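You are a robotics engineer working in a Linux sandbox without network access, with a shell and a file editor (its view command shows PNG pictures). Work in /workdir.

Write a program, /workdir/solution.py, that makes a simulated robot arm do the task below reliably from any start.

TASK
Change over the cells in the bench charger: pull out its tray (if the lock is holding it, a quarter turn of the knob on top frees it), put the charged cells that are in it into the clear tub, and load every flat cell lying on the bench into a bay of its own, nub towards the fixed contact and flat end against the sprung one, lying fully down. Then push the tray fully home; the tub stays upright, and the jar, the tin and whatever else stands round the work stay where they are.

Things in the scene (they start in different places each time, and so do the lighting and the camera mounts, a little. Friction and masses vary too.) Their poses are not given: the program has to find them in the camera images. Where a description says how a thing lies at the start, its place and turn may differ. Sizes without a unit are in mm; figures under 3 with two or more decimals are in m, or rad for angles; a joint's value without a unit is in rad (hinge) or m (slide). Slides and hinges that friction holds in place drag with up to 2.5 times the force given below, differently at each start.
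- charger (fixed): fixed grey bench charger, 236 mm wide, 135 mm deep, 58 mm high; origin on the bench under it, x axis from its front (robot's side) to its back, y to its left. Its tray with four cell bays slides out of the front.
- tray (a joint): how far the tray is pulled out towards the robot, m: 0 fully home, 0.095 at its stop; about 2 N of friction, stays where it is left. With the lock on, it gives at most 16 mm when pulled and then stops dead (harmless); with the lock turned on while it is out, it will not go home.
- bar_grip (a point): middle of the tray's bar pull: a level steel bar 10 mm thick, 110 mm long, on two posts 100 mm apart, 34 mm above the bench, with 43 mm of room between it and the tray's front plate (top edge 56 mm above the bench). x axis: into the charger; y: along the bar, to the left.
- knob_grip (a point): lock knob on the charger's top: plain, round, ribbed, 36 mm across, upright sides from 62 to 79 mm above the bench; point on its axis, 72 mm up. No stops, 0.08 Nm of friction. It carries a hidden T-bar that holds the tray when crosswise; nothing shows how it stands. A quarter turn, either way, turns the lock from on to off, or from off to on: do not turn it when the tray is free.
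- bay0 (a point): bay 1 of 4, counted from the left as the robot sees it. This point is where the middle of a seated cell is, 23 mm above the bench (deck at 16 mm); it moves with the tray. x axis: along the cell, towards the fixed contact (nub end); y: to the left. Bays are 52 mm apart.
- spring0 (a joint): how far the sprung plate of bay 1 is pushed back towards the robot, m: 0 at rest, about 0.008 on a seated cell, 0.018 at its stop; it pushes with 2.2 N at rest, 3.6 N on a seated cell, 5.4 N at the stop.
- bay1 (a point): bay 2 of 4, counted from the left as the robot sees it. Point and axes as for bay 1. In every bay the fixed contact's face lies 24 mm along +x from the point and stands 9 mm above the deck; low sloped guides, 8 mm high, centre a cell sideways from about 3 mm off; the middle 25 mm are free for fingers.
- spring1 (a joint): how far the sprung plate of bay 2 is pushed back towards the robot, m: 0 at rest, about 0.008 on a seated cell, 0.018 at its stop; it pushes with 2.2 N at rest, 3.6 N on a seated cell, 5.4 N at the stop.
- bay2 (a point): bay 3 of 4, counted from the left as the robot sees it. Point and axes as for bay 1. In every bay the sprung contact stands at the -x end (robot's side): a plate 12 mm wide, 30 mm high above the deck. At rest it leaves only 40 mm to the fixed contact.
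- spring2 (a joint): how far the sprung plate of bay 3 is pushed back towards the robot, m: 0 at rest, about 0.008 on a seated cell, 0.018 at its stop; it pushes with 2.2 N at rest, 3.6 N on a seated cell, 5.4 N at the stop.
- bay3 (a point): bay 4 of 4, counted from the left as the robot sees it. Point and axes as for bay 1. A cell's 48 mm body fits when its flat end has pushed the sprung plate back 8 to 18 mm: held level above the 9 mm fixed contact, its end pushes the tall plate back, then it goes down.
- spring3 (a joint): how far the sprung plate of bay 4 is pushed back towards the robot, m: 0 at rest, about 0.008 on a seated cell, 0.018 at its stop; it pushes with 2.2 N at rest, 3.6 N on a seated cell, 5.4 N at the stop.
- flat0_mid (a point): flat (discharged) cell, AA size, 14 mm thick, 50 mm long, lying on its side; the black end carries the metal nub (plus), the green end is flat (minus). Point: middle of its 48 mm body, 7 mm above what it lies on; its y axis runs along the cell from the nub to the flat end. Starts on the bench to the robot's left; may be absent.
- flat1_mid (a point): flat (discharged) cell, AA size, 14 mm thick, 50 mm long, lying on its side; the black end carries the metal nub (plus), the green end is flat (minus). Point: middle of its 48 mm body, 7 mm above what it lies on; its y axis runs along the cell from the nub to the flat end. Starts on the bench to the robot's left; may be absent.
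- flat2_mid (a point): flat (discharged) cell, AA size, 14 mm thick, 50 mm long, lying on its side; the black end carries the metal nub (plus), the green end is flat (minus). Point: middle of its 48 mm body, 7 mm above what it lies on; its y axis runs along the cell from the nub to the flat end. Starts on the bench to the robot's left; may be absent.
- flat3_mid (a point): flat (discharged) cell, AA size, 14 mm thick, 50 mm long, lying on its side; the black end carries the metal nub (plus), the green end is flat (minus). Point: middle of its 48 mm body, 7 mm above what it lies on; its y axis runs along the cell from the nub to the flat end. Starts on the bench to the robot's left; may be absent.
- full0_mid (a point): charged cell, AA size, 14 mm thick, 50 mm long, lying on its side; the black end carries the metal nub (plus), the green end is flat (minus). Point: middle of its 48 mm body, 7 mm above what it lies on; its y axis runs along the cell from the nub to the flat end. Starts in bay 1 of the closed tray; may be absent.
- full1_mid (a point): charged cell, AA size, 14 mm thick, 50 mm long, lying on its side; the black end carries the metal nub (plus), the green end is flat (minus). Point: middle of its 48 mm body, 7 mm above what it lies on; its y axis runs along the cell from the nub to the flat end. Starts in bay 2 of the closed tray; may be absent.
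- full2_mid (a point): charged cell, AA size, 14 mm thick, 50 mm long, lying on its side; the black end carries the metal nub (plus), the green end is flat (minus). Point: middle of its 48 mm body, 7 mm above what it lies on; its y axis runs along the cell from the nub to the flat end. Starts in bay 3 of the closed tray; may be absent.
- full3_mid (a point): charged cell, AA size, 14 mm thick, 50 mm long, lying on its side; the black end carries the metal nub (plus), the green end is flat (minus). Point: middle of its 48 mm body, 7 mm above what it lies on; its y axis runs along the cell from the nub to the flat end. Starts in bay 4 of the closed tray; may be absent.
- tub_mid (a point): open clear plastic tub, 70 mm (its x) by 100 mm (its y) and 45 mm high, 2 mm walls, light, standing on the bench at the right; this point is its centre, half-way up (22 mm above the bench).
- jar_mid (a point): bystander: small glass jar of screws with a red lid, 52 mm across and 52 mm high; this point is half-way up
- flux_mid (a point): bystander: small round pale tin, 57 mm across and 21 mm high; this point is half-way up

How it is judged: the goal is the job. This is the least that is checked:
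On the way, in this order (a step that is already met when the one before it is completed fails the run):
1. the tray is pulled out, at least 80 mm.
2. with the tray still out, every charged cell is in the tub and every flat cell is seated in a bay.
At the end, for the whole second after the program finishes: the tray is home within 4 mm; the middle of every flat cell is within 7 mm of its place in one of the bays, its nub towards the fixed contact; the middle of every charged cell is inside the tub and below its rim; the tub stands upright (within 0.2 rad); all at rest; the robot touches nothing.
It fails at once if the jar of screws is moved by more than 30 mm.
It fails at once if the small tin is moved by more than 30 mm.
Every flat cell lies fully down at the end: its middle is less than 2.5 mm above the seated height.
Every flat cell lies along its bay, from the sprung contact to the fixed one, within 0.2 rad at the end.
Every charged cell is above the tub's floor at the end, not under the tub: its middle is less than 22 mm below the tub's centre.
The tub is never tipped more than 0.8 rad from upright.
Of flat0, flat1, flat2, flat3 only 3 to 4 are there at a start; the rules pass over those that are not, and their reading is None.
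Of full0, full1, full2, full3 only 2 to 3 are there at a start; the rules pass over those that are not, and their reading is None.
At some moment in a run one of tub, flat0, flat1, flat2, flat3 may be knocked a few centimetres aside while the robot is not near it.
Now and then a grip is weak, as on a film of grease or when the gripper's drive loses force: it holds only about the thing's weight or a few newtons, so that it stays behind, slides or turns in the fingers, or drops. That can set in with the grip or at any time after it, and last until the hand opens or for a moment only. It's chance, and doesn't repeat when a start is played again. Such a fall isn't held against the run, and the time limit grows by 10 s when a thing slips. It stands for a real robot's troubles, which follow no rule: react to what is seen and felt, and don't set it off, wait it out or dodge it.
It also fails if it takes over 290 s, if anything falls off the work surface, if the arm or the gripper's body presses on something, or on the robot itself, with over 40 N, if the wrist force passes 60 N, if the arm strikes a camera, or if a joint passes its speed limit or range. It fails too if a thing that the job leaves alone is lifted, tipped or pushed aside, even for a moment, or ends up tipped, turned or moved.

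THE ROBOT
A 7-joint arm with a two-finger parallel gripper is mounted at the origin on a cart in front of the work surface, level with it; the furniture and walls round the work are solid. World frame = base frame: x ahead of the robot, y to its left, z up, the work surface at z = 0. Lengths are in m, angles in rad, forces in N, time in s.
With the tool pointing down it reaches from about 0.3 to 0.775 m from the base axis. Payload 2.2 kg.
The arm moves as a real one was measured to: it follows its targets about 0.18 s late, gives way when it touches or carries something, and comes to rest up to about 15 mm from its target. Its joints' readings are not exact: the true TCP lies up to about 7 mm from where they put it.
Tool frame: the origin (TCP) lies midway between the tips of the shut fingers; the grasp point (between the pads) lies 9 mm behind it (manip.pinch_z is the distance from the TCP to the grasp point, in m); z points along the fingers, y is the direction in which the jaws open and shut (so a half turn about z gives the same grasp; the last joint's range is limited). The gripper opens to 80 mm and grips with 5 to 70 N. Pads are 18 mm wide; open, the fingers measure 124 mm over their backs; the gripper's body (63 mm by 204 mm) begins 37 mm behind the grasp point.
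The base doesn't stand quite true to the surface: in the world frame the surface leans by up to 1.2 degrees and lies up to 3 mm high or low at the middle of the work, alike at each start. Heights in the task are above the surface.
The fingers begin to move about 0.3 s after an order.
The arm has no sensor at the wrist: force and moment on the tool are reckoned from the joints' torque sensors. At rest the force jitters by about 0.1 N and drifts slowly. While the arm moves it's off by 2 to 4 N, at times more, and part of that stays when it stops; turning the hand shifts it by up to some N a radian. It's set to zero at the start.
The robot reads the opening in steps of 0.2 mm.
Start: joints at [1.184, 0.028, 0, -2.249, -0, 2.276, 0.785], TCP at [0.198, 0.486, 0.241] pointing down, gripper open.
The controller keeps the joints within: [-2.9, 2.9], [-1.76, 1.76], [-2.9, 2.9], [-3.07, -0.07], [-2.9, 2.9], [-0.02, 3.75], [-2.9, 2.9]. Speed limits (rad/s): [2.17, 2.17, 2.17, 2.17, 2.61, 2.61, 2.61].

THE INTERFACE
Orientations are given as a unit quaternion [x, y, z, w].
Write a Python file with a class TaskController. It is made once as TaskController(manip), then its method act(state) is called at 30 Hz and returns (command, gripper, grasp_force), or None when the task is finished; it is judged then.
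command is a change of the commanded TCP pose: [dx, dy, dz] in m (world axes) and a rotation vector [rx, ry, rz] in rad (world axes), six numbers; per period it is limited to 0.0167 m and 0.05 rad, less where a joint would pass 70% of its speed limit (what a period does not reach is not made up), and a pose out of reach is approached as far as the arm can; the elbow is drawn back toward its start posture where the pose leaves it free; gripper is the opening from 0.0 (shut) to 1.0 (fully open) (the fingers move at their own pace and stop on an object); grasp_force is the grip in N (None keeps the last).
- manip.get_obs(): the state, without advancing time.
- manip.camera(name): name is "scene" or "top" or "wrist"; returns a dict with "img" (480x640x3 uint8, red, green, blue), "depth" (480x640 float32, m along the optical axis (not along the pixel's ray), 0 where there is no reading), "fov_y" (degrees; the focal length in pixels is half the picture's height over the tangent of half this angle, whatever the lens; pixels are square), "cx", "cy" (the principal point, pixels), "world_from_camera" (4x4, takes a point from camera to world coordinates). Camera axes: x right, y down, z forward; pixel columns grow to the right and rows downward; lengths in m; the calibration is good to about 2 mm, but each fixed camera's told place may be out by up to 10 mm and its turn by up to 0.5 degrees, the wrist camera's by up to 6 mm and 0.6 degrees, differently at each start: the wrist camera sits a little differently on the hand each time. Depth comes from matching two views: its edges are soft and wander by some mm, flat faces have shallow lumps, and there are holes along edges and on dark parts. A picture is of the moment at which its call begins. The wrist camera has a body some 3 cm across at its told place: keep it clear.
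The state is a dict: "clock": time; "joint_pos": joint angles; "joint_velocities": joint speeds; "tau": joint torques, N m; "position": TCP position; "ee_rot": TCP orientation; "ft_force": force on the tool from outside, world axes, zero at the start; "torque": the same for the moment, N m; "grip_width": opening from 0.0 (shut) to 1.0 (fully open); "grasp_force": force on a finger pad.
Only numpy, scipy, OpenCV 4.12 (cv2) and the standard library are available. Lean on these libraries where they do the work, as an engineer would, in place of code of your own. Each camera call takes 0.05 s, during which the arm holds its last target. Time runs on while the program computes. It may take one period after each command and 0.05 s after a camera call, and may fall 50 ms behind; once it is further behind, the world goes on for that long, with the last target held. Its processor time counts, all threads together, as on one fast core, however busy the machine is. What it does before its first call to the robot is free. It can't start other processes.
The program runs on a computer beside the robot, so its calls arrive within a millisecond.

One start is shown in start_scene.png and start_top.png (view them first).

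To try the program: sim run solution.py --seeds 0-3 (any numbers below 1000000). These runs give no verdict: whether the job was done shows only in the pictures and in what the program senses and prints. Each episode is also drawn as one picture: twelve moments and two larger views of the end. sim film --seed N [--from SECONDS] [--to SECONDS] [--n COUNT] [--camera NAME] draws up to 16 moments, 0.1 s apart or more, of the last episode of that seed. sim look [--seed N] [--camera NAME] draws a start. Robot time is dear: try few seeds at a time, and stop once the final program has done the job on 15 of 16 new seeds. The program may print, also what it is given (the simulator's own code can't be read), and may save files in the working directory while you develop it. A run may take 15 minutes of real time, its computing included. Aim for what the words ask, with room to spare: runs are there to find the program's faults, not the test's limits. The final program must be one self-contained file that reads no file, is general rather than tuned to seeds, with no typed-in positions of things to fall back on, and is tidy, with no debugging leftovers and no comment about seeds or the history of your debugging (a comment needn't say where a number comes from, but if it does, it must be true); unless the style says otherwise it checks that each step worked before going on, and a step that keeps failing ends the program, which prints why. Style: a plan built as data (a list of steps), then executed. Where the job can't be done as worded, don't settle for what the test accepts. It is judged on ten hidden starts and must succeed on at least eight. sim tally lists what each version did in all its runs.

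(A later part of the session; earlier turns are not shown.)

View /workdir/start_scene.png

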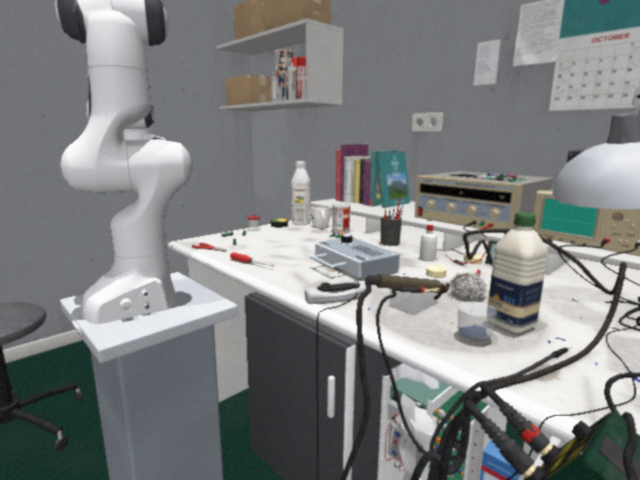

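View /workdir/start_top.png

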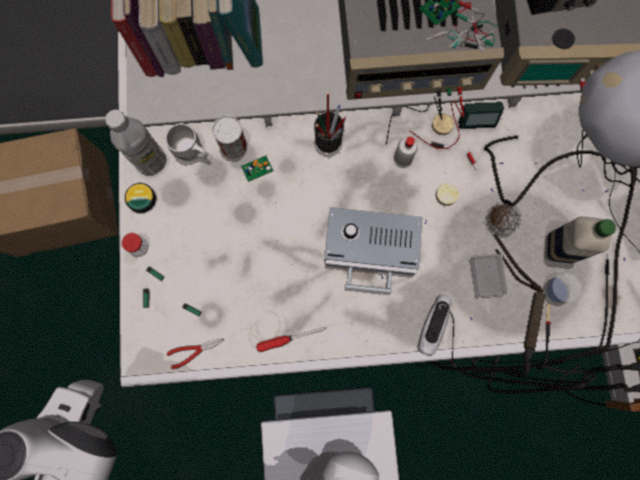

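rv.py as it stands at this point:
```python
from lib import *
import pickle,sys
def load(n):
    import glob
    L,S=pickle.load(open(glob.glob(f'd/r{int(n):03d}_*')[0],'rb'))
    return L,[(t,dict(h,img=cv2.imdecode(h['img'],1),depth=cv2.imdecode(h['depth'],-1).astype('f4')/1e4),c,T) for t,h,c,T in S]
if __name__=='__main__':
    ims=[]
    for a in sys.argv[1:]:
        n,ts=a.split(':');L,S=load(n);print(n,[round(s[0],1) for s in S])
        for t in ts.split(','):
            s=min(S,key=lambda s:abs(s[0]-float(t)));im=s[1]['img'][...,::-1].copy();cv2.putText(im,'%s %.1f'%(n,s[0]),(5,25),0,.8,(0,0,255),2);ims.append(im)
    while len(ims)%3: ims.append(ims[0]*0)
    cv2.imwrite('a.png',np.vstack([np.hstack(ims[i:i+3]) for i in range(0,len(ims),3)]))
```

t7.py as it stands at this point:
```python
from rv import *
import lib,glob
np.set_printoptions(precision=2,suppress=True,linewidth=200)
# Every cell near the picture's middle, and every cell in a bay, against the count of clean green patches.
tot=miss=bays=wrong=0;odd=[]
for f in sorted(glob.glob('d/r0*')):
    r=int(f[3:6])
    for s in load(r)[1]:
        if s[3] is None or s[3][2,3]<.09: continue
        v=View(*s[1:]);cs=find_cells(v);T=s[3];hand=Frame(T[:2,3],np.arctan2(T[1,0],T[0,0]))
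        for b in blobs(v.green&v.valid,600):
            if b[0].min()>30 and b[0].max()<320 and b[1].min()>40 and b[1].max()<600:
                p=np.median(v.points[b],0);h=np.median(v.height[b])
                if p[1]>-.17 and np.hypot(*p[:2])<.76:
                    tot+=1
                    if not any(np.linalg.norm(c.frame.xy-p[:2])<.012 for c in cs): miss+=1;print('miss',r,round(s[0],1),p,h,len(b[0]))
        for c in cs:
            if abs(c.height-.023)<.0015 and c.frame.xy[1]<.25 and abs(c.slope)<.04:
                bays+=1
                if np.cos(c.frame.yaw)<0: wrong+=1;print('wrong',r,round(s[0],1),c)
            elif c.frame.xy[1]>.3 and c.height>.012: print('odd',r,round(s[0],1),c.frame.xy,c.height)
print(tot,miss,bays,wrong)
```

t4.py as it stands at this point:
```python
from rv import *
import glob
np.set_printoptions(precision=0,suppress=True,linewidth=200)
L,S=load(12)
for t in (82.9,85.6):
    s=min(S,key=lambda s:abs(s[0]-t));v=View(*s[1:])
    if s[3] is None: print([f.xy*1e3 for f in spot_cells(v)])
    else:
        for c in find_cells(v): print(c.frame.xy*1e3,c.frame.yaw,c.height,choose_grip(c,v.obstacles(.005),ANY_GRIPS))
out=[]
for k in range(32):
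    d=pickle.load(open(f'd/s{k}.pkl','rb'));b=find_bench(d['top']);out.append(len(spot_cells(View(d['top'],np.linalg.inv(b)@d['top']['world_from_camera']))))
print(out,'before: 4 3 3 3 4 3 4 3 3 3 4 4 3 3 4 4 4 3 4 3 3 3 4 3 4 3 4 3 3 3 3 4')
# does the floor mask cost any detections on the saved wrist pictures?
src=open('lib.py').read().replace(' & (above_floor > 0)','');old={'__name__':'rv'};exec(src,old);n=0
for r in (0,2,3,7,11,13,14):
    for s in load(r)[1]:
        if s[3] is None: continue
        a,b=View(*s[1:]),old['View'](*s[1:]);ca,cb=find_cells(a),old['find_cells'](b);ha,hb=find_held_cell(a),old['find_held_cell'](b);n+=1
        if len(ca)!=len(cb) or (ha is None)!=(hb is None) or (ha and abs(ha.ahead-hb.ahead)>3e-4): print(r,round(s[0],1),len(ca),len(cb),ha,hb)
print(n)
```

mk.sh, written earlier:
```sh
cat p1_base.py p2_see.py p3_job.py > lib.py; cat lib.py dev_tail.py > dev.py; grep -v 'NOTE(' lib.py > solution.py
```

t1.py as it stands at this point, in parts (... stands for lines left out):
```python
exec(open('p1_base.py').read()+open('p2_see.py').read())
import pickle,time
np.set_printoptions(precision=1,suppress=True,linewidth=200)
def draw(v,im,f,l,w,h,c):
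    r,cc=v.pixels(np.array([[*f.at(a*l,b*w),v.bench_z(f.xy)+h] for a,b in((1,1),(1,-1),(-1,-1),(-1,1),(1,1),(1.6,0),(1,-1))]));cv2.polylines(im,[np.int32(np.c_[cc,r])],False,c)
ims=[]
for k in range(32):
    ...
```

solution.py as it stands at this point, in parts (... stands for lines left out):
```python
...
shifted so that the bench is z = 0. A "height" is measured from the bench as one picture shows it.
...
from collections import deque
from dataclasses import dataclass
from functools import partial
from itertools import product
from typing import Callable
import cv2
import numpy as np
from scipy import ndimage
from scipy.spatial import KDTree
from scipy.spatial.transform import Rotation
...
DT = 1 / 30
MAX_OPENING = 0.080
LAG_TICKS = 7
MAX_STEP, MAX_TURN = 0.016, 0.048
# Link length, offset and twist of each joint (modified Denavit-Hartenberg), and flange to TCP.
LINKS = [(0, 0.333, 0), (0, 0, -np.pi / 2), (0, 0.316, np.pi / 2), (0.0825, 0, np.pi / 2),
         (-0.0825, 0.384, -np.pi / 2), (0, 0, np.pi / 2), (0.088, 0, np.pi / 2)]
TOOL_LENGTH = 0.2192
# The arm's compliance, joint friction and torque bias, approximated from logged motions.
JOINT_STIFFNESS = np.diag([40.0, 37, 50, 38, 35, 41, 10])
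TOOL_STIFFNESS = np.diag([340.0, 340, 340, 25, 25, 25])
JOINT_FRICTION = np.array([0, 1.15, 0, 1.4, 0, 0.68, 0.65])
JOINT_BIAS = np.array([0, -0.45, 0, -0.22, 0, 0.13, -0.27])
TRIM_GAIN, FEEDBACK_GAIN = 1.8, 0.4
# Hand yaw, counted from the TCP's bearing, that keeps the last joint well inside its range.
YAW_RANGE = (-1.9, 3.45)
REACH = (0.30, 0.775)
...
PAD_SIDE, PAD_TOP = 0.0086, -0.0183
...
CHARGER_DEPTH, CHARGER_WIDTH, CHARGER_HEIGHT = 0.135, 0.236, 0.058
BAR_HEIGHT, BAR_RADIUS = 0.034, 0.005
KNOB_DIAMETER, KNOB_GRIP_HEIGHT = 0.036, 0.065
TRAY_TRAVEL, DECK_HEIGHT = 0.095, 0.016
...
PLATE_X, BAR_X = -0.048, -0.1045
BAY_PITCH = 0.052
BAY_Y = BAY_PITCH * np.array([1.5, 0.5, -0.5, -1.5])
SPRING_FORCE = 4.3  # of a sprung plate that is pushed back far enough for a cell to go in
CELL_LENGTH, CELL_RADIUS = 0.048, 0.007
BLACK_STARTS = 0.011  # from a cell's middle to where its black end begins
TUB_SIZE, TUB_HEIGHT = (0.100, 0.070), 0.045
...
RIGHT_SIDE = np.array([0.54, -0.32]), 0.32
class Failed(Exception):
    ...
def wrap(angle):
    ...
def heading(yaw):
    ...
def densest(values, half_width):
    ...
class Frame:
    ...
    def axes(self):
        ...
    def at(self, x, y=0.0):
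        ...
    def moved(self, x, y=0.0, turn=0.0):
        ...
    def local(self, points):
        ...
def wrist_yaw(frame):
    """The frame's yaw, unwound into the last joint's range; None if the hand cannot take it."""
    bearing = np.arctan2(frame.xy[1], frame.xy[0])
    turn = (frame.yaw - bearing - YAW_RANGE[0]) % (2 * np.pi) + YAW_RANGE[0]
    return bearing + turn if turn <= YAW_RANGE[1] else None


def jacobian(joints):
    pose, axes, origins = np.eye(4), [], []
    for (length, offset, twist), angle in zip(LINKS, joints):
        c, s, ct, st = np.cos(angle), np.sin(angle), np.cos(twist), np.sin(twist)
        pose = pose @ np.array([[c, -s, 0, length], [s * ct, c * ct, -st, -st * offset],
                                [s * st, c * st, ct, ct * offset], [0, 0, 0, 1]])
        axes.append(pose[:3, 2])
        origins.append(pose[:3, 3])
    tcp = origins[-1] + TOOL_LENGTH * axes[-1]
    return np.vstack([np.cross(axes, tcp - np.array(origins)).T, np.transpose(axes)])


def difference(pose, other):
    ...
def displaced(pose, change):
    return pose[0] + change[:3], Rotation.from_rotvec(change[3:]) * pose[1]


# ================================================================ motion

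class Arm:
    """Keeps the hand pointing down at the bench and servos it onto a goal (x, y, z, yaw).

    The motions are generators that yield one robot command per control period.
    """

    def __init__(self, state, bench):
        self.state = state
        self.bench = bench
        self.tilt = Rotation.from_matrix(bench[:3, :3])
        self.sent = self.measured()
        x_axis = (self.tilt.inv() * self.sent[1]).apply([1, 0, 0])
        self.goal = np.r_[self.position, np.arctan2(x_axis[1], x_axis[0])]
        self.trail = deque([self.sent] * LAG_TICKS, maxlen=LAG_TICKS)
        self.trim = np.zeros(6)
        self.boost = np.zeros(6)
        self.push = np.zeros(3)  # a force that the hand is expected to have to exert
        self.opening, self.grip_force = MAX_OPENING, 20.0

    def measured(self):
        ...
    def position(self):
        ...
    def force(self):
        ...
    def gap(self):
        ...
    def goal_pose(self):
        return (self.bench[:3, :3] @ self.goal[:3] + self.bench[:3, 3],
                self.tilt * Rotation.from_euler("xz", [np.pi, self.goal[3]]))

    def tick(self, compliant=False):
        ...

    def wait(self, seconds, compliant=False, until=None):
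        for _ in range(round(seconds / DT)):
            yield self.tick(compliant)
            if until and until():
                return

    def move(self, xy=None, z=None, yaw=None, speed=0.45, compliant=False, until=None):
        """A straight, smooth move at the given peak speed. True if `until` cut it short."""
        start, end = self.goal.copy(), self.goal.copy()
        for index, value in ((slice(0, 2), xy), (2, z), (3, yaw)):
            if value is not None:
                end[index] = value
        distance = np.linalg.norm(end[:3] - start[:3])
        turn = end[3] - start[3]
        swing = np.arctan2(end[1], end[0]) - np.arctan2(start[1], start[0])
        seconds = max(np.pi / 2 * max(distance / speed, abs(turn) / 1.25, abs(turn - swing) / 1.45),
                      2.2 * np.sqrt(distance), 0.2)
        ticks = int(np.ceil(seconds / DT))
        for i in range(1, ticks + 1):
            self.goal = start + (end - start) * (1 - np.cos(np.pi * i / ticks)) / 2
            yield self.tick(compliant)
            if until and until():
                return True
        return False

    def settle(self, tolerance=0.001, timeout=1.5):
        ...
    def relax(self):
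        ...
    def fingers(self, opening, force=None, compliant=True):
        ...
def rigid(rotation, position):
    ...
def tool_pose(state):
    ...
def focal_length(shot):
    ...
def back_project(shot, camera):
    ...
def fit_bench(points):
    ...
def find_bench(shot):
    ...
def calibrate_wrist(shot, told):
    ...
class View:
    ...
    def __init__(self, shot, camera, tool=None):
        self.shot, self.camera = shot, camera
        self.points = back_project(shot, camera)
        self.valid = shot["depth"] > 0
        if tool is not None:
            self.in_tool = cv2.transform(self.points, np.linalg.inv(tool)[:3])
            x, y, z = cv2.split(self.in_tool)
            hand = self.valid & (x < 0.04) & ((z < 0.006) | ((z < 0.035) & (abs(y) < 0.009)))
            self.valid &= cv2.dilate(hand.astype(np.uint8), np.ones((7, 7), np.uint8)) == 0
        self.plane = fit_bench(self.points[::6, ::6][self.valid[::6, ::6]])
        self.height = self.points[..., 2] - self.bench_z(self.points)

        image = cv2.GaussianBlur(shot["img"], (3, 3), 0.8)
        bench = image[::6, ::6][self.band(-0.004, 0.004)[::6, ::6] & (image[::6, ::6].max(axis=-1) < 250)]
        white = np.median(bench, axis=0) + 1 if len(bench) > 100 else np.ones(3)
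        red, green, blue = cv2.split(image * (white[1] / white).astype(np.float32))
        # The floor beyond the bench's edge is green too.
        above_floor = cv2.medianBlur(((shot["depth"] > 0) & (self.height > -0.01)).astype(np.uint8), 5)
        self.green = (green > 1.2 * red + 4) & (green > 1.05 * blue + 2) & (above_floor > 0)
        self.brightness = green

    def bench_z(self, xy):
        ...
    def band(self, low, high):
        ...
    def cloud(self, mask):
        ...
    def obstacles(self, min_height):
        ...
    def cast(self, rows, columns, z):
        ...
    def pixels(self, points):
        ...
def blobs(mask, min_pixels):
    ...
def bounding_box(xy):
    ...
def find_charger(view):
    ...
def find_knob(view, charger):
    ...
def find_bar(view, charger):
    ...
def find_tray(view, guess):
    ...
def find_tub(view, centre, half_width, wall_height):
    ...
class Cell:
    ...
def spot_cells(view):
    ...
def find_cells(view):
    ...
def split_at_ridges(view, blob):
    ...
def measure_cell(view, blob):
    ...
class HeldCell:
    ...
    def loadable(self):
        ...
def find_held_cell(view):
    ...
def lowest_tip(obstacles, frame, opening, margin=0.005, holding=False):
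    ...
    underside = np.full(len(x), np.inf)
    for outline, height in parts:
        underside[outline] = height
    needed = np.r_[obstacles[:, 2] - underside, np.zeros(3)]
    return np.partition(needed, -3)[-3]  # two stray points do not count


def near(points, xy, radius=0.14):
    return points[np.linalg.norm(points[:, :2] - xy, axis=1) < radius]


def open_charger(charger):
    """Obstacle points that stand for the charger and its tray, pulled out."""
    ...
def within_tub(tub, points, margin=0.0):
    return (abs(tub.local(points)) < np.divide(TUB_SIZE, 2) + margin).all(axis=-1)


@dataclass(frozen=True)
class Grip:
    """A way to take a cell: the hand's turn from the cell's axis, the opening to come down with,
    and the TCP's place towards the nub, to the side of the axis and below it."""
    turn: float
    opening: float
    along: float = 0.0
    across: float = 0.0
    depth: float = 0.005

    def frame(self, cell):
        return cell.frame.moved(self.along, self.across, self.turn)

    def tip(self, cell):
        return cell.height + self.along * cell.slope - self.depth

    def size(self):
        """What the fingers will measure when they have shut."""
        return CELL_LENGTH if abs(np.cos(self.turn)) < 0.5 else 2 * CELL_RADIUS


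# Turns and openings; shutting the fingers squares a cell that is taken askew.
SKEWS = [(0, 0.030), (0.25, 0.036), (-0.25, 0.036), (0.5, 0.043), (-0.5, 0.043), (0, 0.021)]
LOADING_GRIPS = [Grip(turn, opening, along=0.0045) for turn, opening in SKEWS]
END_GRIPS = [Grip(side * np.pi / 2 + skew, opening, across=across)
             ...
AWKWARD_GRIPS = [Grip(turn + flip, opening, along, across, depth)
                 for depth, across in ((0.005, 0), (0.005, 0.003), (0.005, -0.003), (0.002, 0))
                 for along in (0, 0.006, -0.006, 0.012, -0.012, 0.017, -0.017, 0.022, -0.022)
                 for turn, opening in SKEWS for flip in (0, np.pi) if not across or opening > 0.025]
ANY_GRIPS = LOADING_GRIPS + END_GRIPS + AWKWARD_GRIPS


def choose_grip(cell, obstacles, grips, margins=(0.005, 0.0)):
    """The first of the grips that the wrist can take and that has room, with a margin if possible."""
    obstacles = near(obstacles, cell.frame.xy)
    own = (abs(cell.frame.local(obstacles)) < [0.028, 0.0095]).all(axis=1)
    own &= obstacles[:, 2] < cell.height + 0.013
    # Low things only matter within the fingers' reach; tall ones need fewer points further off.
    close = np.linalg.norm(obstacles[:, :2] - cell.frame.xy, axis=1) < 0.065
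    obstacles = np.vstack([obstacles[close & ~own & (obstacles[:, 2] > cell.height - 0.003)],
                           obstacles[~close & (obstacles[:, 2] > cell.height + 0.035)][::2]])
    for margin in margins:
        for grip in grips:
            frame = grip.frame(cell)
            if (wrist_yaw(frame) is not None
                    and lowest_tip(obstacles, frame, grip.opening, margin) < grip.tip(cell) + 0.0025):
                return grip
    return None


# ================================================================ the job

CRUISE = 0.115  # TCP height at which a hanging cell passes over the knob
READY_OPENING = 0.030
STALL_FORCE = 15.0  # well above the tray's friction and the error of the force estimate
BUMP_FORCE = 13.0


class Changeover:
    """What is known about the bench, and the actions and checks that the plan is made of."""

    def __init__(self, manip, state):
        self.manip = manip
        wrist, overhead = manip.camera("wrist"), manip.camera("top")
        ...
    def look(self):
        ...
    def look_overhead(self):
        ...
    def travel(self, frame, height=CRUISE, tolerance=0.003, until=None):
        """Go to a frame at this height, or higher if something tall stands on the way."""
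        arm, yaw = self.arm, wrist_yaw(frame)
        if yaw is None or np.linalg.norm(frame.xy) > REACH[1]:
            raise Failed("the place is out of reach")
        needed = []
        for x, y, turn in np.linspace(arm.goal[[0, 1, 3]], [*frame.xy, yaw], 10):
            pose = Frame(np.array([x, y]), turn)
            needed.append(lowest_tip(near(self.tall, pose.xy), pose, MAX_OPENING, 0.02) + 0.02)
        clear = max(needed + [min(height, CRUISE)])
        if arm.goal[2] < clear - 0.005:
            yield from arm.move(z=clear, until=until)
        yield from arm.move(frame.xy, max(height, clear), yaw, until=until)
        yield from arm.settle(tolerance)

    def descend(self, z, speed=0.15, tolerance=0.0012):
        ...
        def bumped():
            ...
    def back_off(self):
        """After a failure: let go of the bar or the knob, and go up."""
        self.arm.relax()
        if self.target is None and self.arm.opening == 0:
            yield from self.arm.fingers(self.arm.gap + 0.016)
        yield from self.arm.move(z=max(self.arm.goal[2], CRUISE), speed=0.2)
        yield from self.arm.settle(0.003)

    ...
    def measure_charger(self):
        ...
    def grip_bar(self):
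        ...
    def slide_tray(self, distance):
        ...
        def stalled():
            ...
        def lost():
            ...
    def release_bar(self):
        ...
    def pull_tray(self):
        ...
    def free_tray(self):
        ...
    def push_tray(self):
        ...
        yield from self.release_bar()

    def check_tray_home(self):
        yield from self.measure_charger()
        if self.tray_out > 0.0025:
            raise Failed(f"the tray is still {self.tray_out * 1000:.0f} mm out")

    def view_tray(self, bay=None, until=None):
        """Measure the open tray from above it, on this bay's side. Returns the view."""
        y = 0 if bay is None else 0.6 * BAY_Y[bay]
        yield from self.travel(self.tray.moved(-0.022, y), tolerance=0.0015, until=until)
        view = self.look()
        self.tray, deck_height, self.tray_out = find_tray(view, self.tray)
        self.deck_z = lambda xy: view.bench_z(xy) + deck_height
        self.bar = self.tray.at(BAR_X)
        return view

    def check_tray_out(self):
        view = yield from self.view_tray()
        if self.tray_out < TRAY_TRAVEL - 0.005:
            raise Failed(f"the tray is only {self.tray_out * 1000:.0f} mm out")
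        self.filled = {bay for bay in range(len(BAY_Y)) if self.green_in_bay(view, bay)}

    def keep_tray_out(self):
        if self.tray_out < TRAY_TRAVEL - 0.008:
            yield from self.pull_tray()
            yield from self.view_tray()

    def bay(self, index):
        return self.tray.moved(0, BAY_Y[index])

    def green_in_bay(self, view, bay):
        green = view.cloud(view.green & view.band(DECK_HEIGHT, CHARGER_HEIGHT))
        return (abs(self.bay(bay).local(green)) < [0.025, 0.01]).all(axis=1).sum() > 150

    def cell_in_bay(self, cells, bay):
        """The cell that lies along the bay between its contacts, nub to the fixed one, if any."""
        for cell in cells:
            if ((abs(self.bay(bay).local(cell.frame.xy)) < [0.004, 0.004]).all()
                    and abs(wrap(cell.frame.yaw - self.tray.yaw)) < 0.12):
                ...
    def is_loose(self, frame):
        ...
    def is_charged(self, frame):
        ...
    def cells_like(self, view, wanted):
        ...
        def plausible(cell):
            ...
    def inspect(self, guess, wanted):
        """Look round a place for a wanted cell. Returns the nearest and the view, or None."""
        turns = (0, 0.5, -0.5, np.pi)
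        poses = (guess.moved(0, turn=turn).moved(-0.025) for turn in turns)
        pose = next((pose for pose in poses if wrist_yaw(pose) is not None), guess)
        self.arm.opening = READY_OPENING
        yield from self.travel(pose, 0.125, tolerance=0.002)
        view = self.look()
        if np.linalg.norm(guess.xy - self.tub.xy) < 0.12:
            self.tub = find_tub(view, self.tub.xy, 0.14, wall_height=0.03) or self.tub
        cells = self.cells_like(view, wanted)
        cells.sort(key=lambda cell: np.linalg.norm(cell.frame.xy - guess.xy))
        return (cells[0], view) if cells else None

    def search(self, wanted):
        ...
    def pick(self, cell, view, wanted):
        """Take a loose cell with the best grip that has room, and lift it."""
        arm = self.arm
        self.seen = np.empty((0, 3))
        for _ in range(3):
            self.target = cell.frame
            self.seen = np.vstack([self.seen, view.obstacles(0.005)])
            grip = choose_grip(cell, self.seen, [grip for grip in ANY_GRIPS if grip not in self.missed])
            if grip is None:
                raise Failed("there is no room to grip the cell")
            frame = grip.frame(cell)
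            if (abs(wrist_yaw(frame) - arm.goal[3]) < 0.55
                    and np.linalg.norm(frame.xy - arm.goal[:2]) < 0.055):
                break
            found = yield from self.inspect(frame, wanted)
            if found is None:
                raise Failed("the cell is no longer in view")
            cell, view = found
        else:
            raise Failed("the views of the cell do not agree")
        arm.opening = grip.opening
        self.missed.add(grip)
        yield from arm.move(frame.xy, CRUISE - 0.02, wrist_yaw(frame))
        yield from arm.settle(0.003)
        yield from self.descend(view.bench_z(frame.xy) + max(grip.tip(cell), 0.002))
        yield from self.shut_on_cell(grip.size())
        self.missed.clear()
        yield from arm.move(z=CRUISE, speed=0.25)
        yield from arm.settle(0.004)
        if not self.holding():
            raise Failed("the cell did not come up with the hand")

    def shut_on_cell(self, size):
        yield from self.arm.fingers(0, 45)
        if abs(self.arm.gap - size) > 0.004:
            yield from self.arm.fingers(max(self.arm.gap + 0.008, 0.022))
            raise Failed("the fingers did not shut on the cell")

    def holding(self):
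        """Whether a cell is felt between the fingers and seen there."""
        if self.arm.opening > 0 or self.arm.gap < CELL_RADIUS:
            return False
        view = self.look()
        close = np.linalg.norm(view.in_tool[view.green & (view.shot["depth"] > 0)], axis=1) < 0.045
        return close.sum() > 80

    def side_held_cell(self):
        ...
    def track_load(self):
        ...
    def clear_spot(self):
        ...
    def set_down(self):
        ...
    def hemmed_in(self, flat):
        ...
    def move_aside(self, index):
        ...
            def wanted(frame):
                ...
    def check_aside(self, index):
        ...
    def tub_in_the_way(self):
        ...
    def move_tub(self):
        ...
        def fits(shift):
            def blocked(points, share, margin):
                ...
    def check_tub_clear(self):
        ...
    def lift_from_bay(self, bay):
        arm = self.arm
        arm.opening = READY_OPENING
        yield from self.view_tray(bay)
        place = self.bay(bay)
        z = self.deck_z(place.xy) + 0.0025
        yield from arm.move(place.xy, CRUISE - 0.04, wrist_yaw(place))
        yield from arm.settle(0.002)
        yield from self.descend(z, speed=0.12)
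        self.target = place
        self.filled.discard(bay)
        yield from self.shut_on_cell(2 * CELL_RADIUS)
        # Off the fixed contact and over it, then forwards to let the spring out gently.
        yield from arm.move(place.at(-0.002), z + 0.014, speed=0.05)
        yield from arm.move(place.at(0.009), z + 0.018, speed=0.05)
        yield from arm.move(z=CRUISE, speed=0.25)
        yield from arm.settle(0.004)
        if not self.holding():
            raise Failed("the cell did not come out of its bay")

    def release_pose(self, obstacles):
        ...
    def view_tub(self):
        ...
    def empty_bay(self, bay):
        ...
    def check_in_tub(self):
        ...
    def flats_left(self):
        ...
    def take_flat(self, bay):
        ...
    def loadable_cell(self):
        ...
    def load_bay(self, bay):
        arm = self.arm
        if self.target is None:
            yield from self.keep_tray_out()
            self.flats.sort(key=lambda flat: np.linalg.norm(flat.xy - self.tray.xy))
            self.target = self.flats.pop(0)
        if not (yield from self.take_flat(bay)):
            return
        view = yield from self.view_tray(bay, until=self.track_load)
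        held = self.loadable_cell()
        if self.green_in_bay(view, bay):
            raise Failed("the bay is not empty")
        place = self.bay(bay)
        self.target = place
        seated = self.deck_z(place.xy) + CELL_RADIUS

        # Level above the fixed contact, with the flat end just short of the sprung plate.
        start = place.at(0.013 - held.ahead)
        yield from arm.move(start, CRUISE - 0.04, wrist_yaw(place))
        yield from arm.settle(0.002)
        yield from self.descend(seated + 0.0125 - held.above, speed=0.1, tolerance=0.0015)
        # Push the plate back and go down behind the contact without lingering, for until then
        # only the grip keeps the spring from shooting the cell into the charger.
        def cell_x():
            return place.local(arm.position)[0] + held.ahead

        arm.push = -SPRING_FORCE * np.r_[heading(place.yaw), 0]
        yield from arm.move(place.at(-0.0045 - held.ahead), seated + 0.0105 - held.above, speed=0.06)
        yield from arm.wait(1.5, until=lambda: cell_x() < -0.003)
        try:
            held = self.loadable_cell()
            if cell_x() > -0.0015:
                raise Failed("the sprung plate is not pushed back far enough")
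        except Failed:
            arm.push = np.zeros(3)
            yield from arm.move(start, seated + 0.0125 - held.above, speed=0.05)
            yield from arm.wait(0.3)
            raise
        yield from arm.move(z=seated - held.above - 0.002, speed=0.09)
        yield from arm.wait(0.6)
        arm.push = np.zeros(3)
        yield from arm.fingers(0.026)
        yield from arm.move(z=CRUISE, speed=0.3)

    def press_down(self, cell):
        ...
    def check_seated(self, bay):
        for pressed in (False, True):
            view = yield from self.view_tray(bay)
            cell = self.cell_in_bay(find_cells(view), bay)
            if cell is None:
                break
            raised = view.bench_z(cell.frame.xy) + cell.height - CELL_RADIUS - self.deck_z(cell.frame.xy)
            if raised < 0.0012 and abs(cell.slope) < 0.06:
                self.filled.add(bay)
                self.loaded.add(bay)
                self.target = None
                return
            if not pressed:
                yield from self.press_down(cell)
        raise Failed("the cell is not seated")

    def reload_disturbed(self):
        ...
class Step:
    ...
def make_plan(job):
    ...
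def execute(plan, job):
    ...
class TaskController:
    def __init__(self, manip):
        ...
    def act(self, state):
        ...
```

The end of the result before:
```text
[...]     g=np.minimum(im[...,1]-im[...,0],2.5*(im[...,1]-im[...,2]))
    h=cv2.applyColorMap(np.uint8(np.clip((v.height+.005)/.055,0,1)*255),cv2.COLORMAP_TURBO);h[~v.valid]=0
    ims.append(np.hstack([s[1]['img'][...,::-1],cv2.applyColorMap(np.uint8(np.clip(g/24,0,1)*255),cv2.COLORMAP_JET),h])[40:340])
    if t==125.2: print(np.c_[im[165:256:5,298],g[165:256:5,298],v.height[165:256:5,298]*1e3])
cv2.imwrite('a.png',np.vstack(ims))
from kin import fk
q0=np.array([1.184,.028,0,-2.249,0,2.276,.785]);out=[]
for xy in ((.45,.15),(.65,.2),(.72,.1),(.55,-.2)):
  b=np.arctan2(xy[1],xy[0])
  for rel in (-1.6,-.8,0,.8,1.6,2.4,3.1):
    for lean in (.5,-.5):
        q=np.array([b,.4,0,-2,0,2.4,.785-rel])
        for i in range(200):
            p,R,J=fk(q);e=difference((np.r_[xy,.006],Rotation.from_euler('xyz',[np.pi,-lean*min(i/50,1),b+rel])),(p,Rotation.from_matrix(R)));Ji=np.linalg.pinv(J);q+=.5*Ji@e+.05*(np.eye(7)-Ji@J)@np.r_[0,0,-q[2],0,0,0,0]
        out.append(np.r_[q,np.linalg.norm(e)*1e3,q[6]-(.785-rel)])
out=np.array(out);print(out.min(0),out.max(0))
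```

```bash
cd /workdir; python3 rv.py 21:0,3,12,33,40,45.4,60,100,125.2; cat f2000*.txt 2>/dev/null | head -5; ls -t *.txt | head
```

View /workdir/a.png

```text
21 [0, 2.6, 33.0, 34.0, 39.7, 41.6, 45.4, 46.4, 50.1, 55.1, 56.7, 60.3, 66.2, 69.0, 72.6, 75.3, 81.4, 84.0, 87.4, 89.0, 92.7, 97.6, 98.3, 100.3, 104.0, 109.0, 109.8, 112.3, 116.0, 121.0, 122.0, 125.2, 128.0, 131.0, 134.1, 134.9, 138.1, 141.1, 144.1, 145.0, 148.0, 151.1, 154.1, 154.9, 158.1, 161.0, 164.1, 164.9, 168.0, 171.0, 174.0, 174.9, 178.0, 180.9, 183.9]
f2.txt
f1.txt
```

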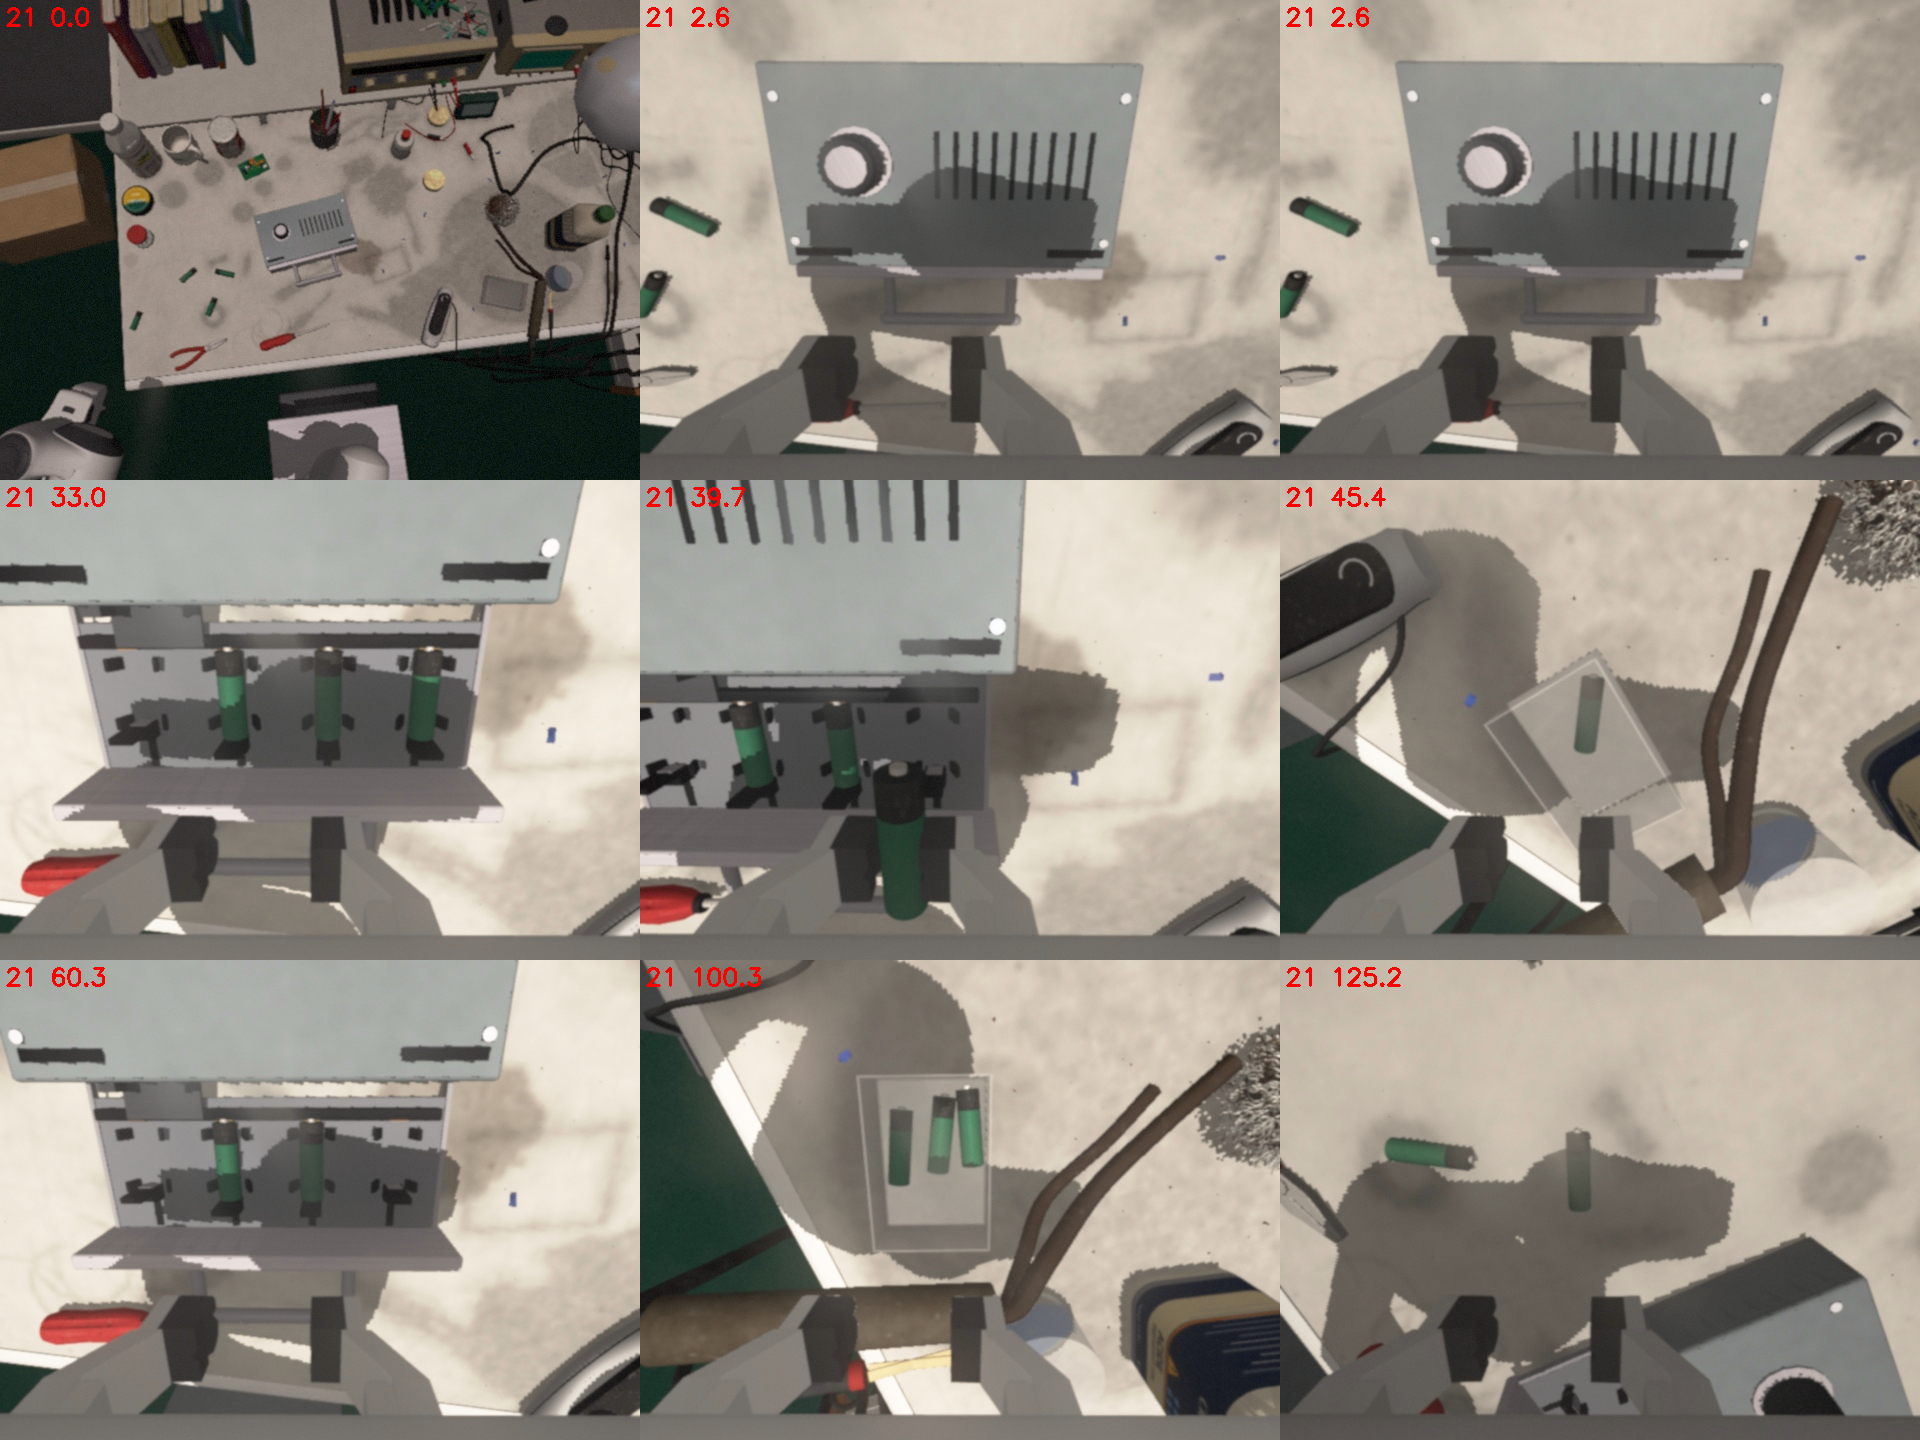

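```bash
cd /workdir; cat > t10.py <<'E'
from rv import *
import glob
np.set_printoptions(precision=1,suppress=True,linewidth=200)
for f in sorted(glob.glob('d/r0*')):
    r=int(f[3:6]);out=[]
    for s in load(r)[1][1::2]:
        if s[3] is None: continue
        v=View(*s[1:]);im=cv2.GaussianBlur(s[1]['img'],(5,5),1).astype('f4');m=v.band(-.004,.004)&(im.max(-1)<250)
        if m.sum()<3600: continue
        w=np.median(im[m],0)+1;im*=w[1]/w
        g=np.minimum(im[...,1]-im[...,0],2.5*(im[...,1]-im[...,2]))
        ng=cv2.dilate(v.green.astype('u1'),np.ones((11,11)))==0
        x,y,z=cv2.split(v.in_tool);hand=(s[1]['depth']>0)&(x<.04)&(z<.006)
        out.append([np.percentile(g[k&ng],98) if (k&ng).sum()>300 else np.nan for k in (v.band(-.004,.004),v.band(.012,.02),v.band(.02,.045),v.band(.054,.062),hand)]+list(w/w[1]*100))
    out=np.array(out);print(r,np.nanmedian(out,0),np.nanmax(out[:,:5],0))
E
python3 t10.py 2>&1 | grep -v Warn
```

```text
0 [  0.8  -2.4  -1.1  -7.4  -1.7 101.8 100.   96.9] [ 2.2  1.6  1.  -2.9 -0.5]
1 [  1.1  -1.9  -1.   -9.1  -0.9 102.9 100.   95.7] [2.2 1.4 1.2 0.3 0.8]
2 [  0.5  -3.9  -0.8  -5.9  -1.  101.9 100.   97.6] [ 4.5  1.2 15.3  0.7  4.1]
3 [  2.   -0.1  -1.2  -8.5  -0.2 102.5 100.   95.7] [ 4.9  1.1  5.  -2.5  1.7]
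4 [  1.    0.6  -1.  -11.8   2.7 103.9 100.   95.3] [ 1.1  0.9  1.  -8.3  3. ]
5 [  1.6  -0.2   0.8  -7.1  -1.7 102.1 100.   96.5] [ 2.2  1.   1.3 -2.6 -0.4]
6 [  2.2  -1.9  -1.6  -8.9  -3.2 104.8 100.   96.3] [ 3.8 -0.4 -0.4 -8.  -2.8]
7 [  1.2  -1.7  -1.2  -7.4  -1.7 107.2 100.   90.9] [ 5.6 21.4 21.4  0.5 -0.5]
8 [  1.4  -0.8  -0.4 -10.9  -2.1 101.8 100.   96.1] [ 3.   1.3  1.4 -2.7  0.5]
9 [  1.2   0.6  -1.  -11.4  -1.6 102.7 100.   95.2] [2.2 1.2 2.  2.4 0. ]
10 [  1.2  -0.9  -0.7  -4.8  -0.9 103.1 100.   95.7] [ 2.   6.   8.   1.7 -0.1]
11 [  1.2  -3.4  -1.1  -9.3  -3.  104.6 100.   96.2] [ 3.6  0.8  0.8 -3.9 -0.9]
12 [  0.9  -2.8  -1.3  -6.5  -1.  101.8 100.   95.5] [ 2.   1.7  1.7 -2.   0. ]
13 [  1.1  -1.4  -0.9  -5.   -0.9 103.1 100.   95.8] [ 2.5  5.7  7.3 -3.   0.4]
14 [  1.4  -2.   -0.8 -10.9  -0.8 101.5 100.   96.1] [ 3.   1.5  1.5 -3.5  0.7]
15 [  0.9   0.3   0.1 -10.4  -1.3 101.8 100.   95.5] [1.7 1.7 1.9 3.  0.2]
16 [  0.5  -0.9  -0.7  -8.9  -1.8 103.3 100.   95.8] [ 1.6  0.4  0.6 -4.3 -0.5]
17 [  0.9  -3.4  -0.8  -9.6  -2.6 100.5 100.   98.2] [ 1.9  1.4  1.5 -0.4 -0.9]
18 [  1.   -0.3  -0.7  -5.   -1.5 100.5 100.   98. ] [ 1.4  1.4  0.5 -1.3  0.2]
19 [  0.8  -3.4  -1.  -10.1  -1.7 102.3 100.   96.9] [ 1.9  0.3  5.4 -3.5  1. ]
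20 [  1.2   0.2  -0.   -6.5  -1.2 102.8 100.   94.8] [ 2.5  1.1  3.9 -0.2  1. ]
21 [  1.3   8.5  -1.7  -4.2  -0.8 106.2 100.   91.8] [ 4.  12.8  1.  -0.7  0.1]
```

```bash
cd /workdir; mkdir -p bak15; cp p1_base.py p2_see.py p3_job.py lib.py solution.py bak15/
cat > e16.py <<'E'
def edit(fn, pairs):
    s=open(fn).read()
    for a,b in pairs:
        assert s.count(a)==1,(fn,s.count(a),a)
        s=s.replace(a,b)
    open(fn,'w').write(s)
edit('p1_base.py',[
('TOOL_LENGTH = 0.2192\n','TOOL_LENGTH = 0.2192\n'),
('servos it onto a goal (x, y, z, yaw).\n\n    The motions are generators that yield one robot command per control period.',
 'servos it onto a goal (x, y, z, yaw, lean).\n\n    A positive lean tips the hand\'s top towards its x axis, the side on which the camera sits.\n    The motions are generators that yield one robot command per control period.'),
('np.arctan2(x_axis[1], x_axis[0])]','np.arctan2(x_axis[1], x_axis[0]), 0]'),
('Rotation.from_euler("xz", [np.pi, self.goal[3]])','Rotation.from_euler("xyz", [np.pi, self.goal[4], self.goal[3]])'),
('def move(self, xy=None, z=None, yaw=None, speed=0.45, compliant=False, until=None):','def move(self, xy=None, z=None, yaw=None, lean=None, speed=0.45, compliant=False, until=None):'),
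('(2, z), (3, yaw)):','(2, z), (3, yaw), (4, lean)):'),
('2.2 * np.sqrt(distance), 0.2)','2.2 * np.sqrt(distance), 3 * abs(end[4] - start[4]), 0.2)'),
('''def jacobian(''','''def within_reach(frame):
    return wrist_yaw(frame) is not None and np.linalg.norm(frame.xy) <= REACH[1]


def jacobian('''),
])
edit('p2_see.py',[
('''        # The floor beyond the bench's edge is green too.
''','''        vivid = (green > 1.2 * red + 4) & (green > 1.05 * blue + 2)
        # A smear on the lens leaves only a tint, which counts where it stands out from the noise.
        tint = cv2.GaussianBlur(np.minimum(green - red, 2.5 * (green - blue)), (3, 3), 0.8)
        tinted = tint > 0.5 * cv2.dilate(tint, np.ones((9, 9), np.uint8))
        tinted &= (tint > 10) if tool is None else (tint > 2.5) & (self.height > 0.004)
        # The floor beyond the bench's edge is green too.
'''),
('self.green = (green > 1.2 * red + 4) & (green > 1.05 * blue + 2) & (above_floor > 0)','self.green = (vivid | tinted) & (above_floor > 0)'),
])
edit('p3_job.py',[
('''def near(points''','''def uprighted(obstacles, frame, tip, lean):
    """The obstacles, filled in downwards, turned about the TCP until a leaning hand stands upright."""
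    points = np.vstack([obstacles * [1, 1, share] for share in (1, 0.75, 0.5, 0.25)])
    tcp = np.r_[frame.xy, tip]
    return tcp + Rotation.from_rotvec(-lean * np.r_[frame.axes()[1], 0]).apply(points - tcp)


def near(points'''),
('''    and the TCP's place towards the nub, to the side of the axis and below it."""''',
 '''    the TCP's place towards the nub, to the side of the axis and below it, and the hand's lean."""'''),
('''    depth: float = 0.005
''','''    depth: float = 0.005
    lean: float = 0.0
'''),
('''    def size(self):
        """What the fingers will measure when they have shut."""
        return CELL_LENGTH if abs(np.cos(self.turn)) < 0.5 else 2 * CELL_RADIUS
''','''    def sizes(self):
        """The least and the most that the fingers will measure when they have shut."""
        square = abs(np.cos(self.turn))
        return (2 * CELL_RADIUS if square > 0.5 else CELL_LENGTH,
                2 * CELL_RADIUS if square > 0.85 else CELL_LENGTH)

    def has_room(self, cell, obstacles, margin):
        frame, tip = self.frame(cell), self.tip(cell)
        if not all(within_reach(frame.moved(WRIST_HEIGHT * np.sin(self.lean), 0, way * self.lean))
                   for way in (1, -1)):
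            return False
        if self.lean:
            obstacles = uprighted(obstacles, frame, tip, self.lean)
        return lowest_tip(obstacles, frame, self.opening, margin) < tip + 0.0025
'''),
('''def choose_grip(cell''','''def wall_grips(cell, wall_yaw):
    """Grips for a cell close to a wall: the hand's broad side faces the wall and leans away from it."""
    grips = []
    for lean, quarter in product((0, 0.3, -0.3, 0.5, -0.5), range(4)):
        turn = wall_yaw + quarter * np.pi / 2 - cell.frame.yaw
        places = ([(along, 0) for along in (0, 0.007, -0.007, 0.014, -0.014)] if abs(np.cos(turn)) > 0.5
                  else [(0, across) for across in (0, 0.003, -0.003, 0.006, -0.006)])
        grips += [Grip(turn, 0.068, *place, 0.005 - 0.009 * abs(lean), lean) for place in places]
    return sorted(grips, key=lambda grip: abs(grip.across) + abs(grip.along) / 3)


def choose_grip(cell'''),
('''    obstacles = near(obstacles, cell.frame.xy)
    own =''','''    obstacles = near(obstacles, cell.frame.xy, 0.14 + np.maximum(obstacles[:, 2] - 0.1, 0))
    own ='''),
('obstacles[~close & (obstacles[:, 2] > cell.height + 0.035)][::2]','obstacles[~close & (obstacles[:, 2] > cell.height + 0.012)][::2]'),
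('''    for margin in margins:
        for grip in grips:
            frame = grip.frame(cell)
            if (wrist_yaw(frame) is not None
                    and lowest_tip(obstacles, frame, grip.opening, margin) < grip.tip(cell) + 0.0025):
                return grip
    return None
''','''    return next((grip for margin, grip in product(margins, grips)
                 if grip.has_room(cell, obstacles, margin)), None)
'''),
('''BUMP_FORCE = 13.0
''','''BUMP_FORCE = 13.0
GLANCES = (0, 0.035, -0.035)  # sideways steps between looks, since a smear on the lens can hide a cell
'''),
('''        arm, yaw = self.arm, wrist_yaw(frame)
        if yaw is None or np.linalg.norm(frame.xy) > REACH[1]:
''','''        arm, yaw = self.arm, wrist_yaw(frame)
        if not within_reach(frame):
'''),
('''        yield from self.arm.move(z=max(self.arm.goal[2], CRUISE), speed=0.2)
        yield from self.arm.settle(0.003)
''','''        yield from self.lift(speed=0.2)

    def lift(self, speed=0.25):
        """Go straight up, and only then bring a leaning hand upright."""
        arm = self.arm
        yield from arm.move(z=max(arm.goal[2], CRUISE), speed=speed)
        if arm.goal[4]:
            yield from arm.move(lean=0)
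        yield from arm.settle(0.004)
'''),
('''    def view_tray(self, bay=None, until=None):''','''    def view_tray(self, bay=None, side=0.0, until=None):'''),
('self.tray.moved(-0.022, y), tol','self.tray.moved(-0.022, y + side), tol'),
('if self.green_in_bay(view, bay)}','if self.is_occupied(view, bay)}'),
('if self.green_in_bay(view, bay):','if self.is_occupied(view, bay):'),
('''    def green_in_bay(self, view, bay):
        green = view.cloud(view.green & view.band(DECK_HEIGHT, CHARGER_HEIGHT))
        return (abs(self.bay(bay).local(green)) < [0.025, 0.01]).all(axis=1).sum() > 150
''','''    def is_occupied(self, view, bay):
        """Whether there is green in the bay, or anything as high as a cell in its middle."""
        def count(mask, half_size):
            return (abs(self.bay(bay).local(view.cloud(mask))) < half_size).all(axis=1).sum()

        return (count(view.green & view.band(DECK_HEIGHT, CHARGER_HEIGHT), [0.025, 0.01]) > 150
                or count(view.band(DECK_HEIGHT + 0.009, DECK_HEIGHT + 0.018), [0.009, 0.005]) > 300)
'''),
('''        yield from self.travel(pose, 0.125, tolerance=0.002)
        view = self.look()
        if np.linalg.norm(guess.xy - self.tub.xy) < 0.12:
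            self.tub = find_tub(view, self.tub.xy, 0.14, wall_height=0.03) or self.tub
        cells = self.cells_like(view, wanted)
        cells.sort(key=lambda cell: np.linalg.norm(cell.frame.xy - guess.xy))
        return (cells[0], view) if cells else None
''','''        nearest, distance = None, np.inf
        for viewpoint in filter(within_reach, (pose.moved(0, side) for side in GLANCES)):
            yield from self.travel(viewpoint, 0.125, tolerance=0.002)
            view = self.look()
            if np.linalg.norm(guess.xy - self.tub.xy) < 0.12:
                self.tub = find_tub(view, self.tub.xy, 0.14, wall_height=0.03) or self.tub
            for cell in self.cells_like(view, wanted):
                if np.linalg.norm(cell.frame.xy - guess.xy) < distance:
                    nearest, distance = (cell, view), np.linalg.norm(cell.frame.xy - guess.xy)
            if distance < 0.03:
                break
        return nearest
'''),
('''            grip = choose_grip(cell, self.seen, [grip for grip in ANY_GRIPS if grip not in self.missed])
''','''            grips = ANY_GRIPS + (wall_grips(cell, self.charger.yaw) if cell.height < DECK_HEIGHT else [])
            grip = choose_grip(cell, np.vstack([self.seen, self.tall]),
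                               [grip for grip in grips if grip not in self.missed])
'''),
('arm.goal[:2]) < 0.055):','arm.goal[:2]) < 0.06):'),
('CRUISE - 0.02, wrist_yaw(frame))','CRUISE - 0.02, wrist_yaw(frame), grip.lean)'),
('''        yield from self.shut_on_cell(grip.size())
        self.missed.clear()
        yield from arm.move(z=CRUISE, speed=0.25)
        yield from arm.settle(0.004)
''','''        yield from self.shut_on_cell(*grip.sizes())
        self.missed.clear()
        yield from self.lift()
'''),
('''    def shut_on_cell(self, size):''','''    def shut_on_cell(self, least=2 * CELL_RADIUS, most=2 * CELL_RADIUS):'''),
('if abs(self.arm.gap - size) > 0.004:','if not least - 0.004 < self.arm.gap < most + 0.004:'),
('self.shut_on_cell(2 * CELL_RADIUS)','self.shut_on_cell()'),
('''speed=0.05)
        yield from arm.move(z=CRUISE, speed=0.25)
        yield from arm.settle(0.004)
''','''speed=0.05)
        yield from self.lift()
'''),
('''        close = np.linalg.norm(view.in_tool[view.green & (view.shot["depth"] > 0)], axis=1) < 0.045
        return close.sum() > 80
''','''        close = np.linalg.norm(view.in_tool[view.green & (view.shot["depth"] > 0)], axis=1) < 0.045
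        return close.sum() > 80
'''),
('''        for pressed in (False, True):
            view = yield from self.view_tray(bay)
            cell = self.cell_in_bay(find_cells(view), bay)
            if cell is None:
                break
''','''        for pressed in (False, True):
            for side in GLANCES:
                view = yield from self.view_tray(bay, side)
                cell = self.cell_in_bay(find_cells(view), bay)
                if cell:
                    break
            else:
                break
'''),
])
edit('p1_base.py',[('TOOL_LENGTH = 0.2192\n','TOOL_LENGTH = 0.2192\nWRIST_HEIGHT = 0.33  # of the wrist joints above the TCP\n')])
E
python3 e16.py; sh mk.sh; cat kin.py | head -30; (time python3 t7.py) 2>&1 | tail -30; sed -i '/^# does the floor/,$d' t4.py; python3 t4.py
```

```text
import numpy as np
from scipy.spatial.transform import Rotation as Rot
DH=[(0,.333,0),(0,0,-np.pi/2),(0,.316,np.pi/2),(.0825,0,np.pi/2),(-.0825,.384,-np.pi/2),(0,0,np.pi/2),(.088,0,np.pi/2)]
def fk(q,L=.107+.1122):
    T=np.eye(4);Z=[];O=[]
    for (a,d,al),t in zip(DH,q):
        c,s,ca,sa=np.cos(t),np.sin(t),np.cos(al),np.sin(al)
        T=T@np.array([[c,-s,0,a],[s*ca,c*ca,-sa,-sa*d],[s*sa,c*sa,ca,ca*d],[0,0,0,1]]);Z.append(T[:3,2]);O.append(T[:3,3])
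    p=T[:3,3]+L*T[:3,2];Z=np.array(Z);O=np.array(O)
    return p,T[:3,:3]@Rot.from_euler('z',-np.pi/4).as_matrix(),np.vstack([np.cross(Z,p-O).T,Z.T])
wrong 9 31.3 Cell(frame=Frame(xy=array([ 0.6 , -0.18]), yaw=np.float64(2.1893295935878263)), height=np.float64(0.02313675568565045), slope=np.float64(-0.0013425508221749244))
miss 9 75.2 [ 0.64 -0.13  0.04] 0.03617928041744771 963
miss 9 87.7 [ 0.64 -0.13  0.04] 0.036345639106626186 967
wrong 14 68.3 Cell(frame=Frame(xy=array([ 0.56, -0.11]), yaw=np.float64(1.5796092327891542)), height=np.float64(0.02304031910372156), slope=np.float64(-0.0007423686831818455))
607 2 458 2

real	0m37.067s
user	0m35.653s
sys	0m1.981s
[549. 476.] 5.528372352262611 0.00703686241400535 Grip(turn=0, opening=0.03, along=0.0045, across=0.0, depth=0.005, lean=0.0)
[array([ 595., -149.]), array([ 571., -102.]), array([540., 469.]), array([ 499., -379.]), array([ 493., -347.])]
[4, 3, 3, 3, 4, 3, 4, 3, 3, 3, 4, 4, 3, 3, 4, 4, 4, 3, 4, 3, 3, 3, 4, 3, 4, 3, 4, 3, 3, 3, 3, 4] before: 4 3 3 3 4 3 4 3 3 3 4 4 3 3 4 4 4 3 4 3 3 3 4 3 4 3 4 3 3 3 3 4
```

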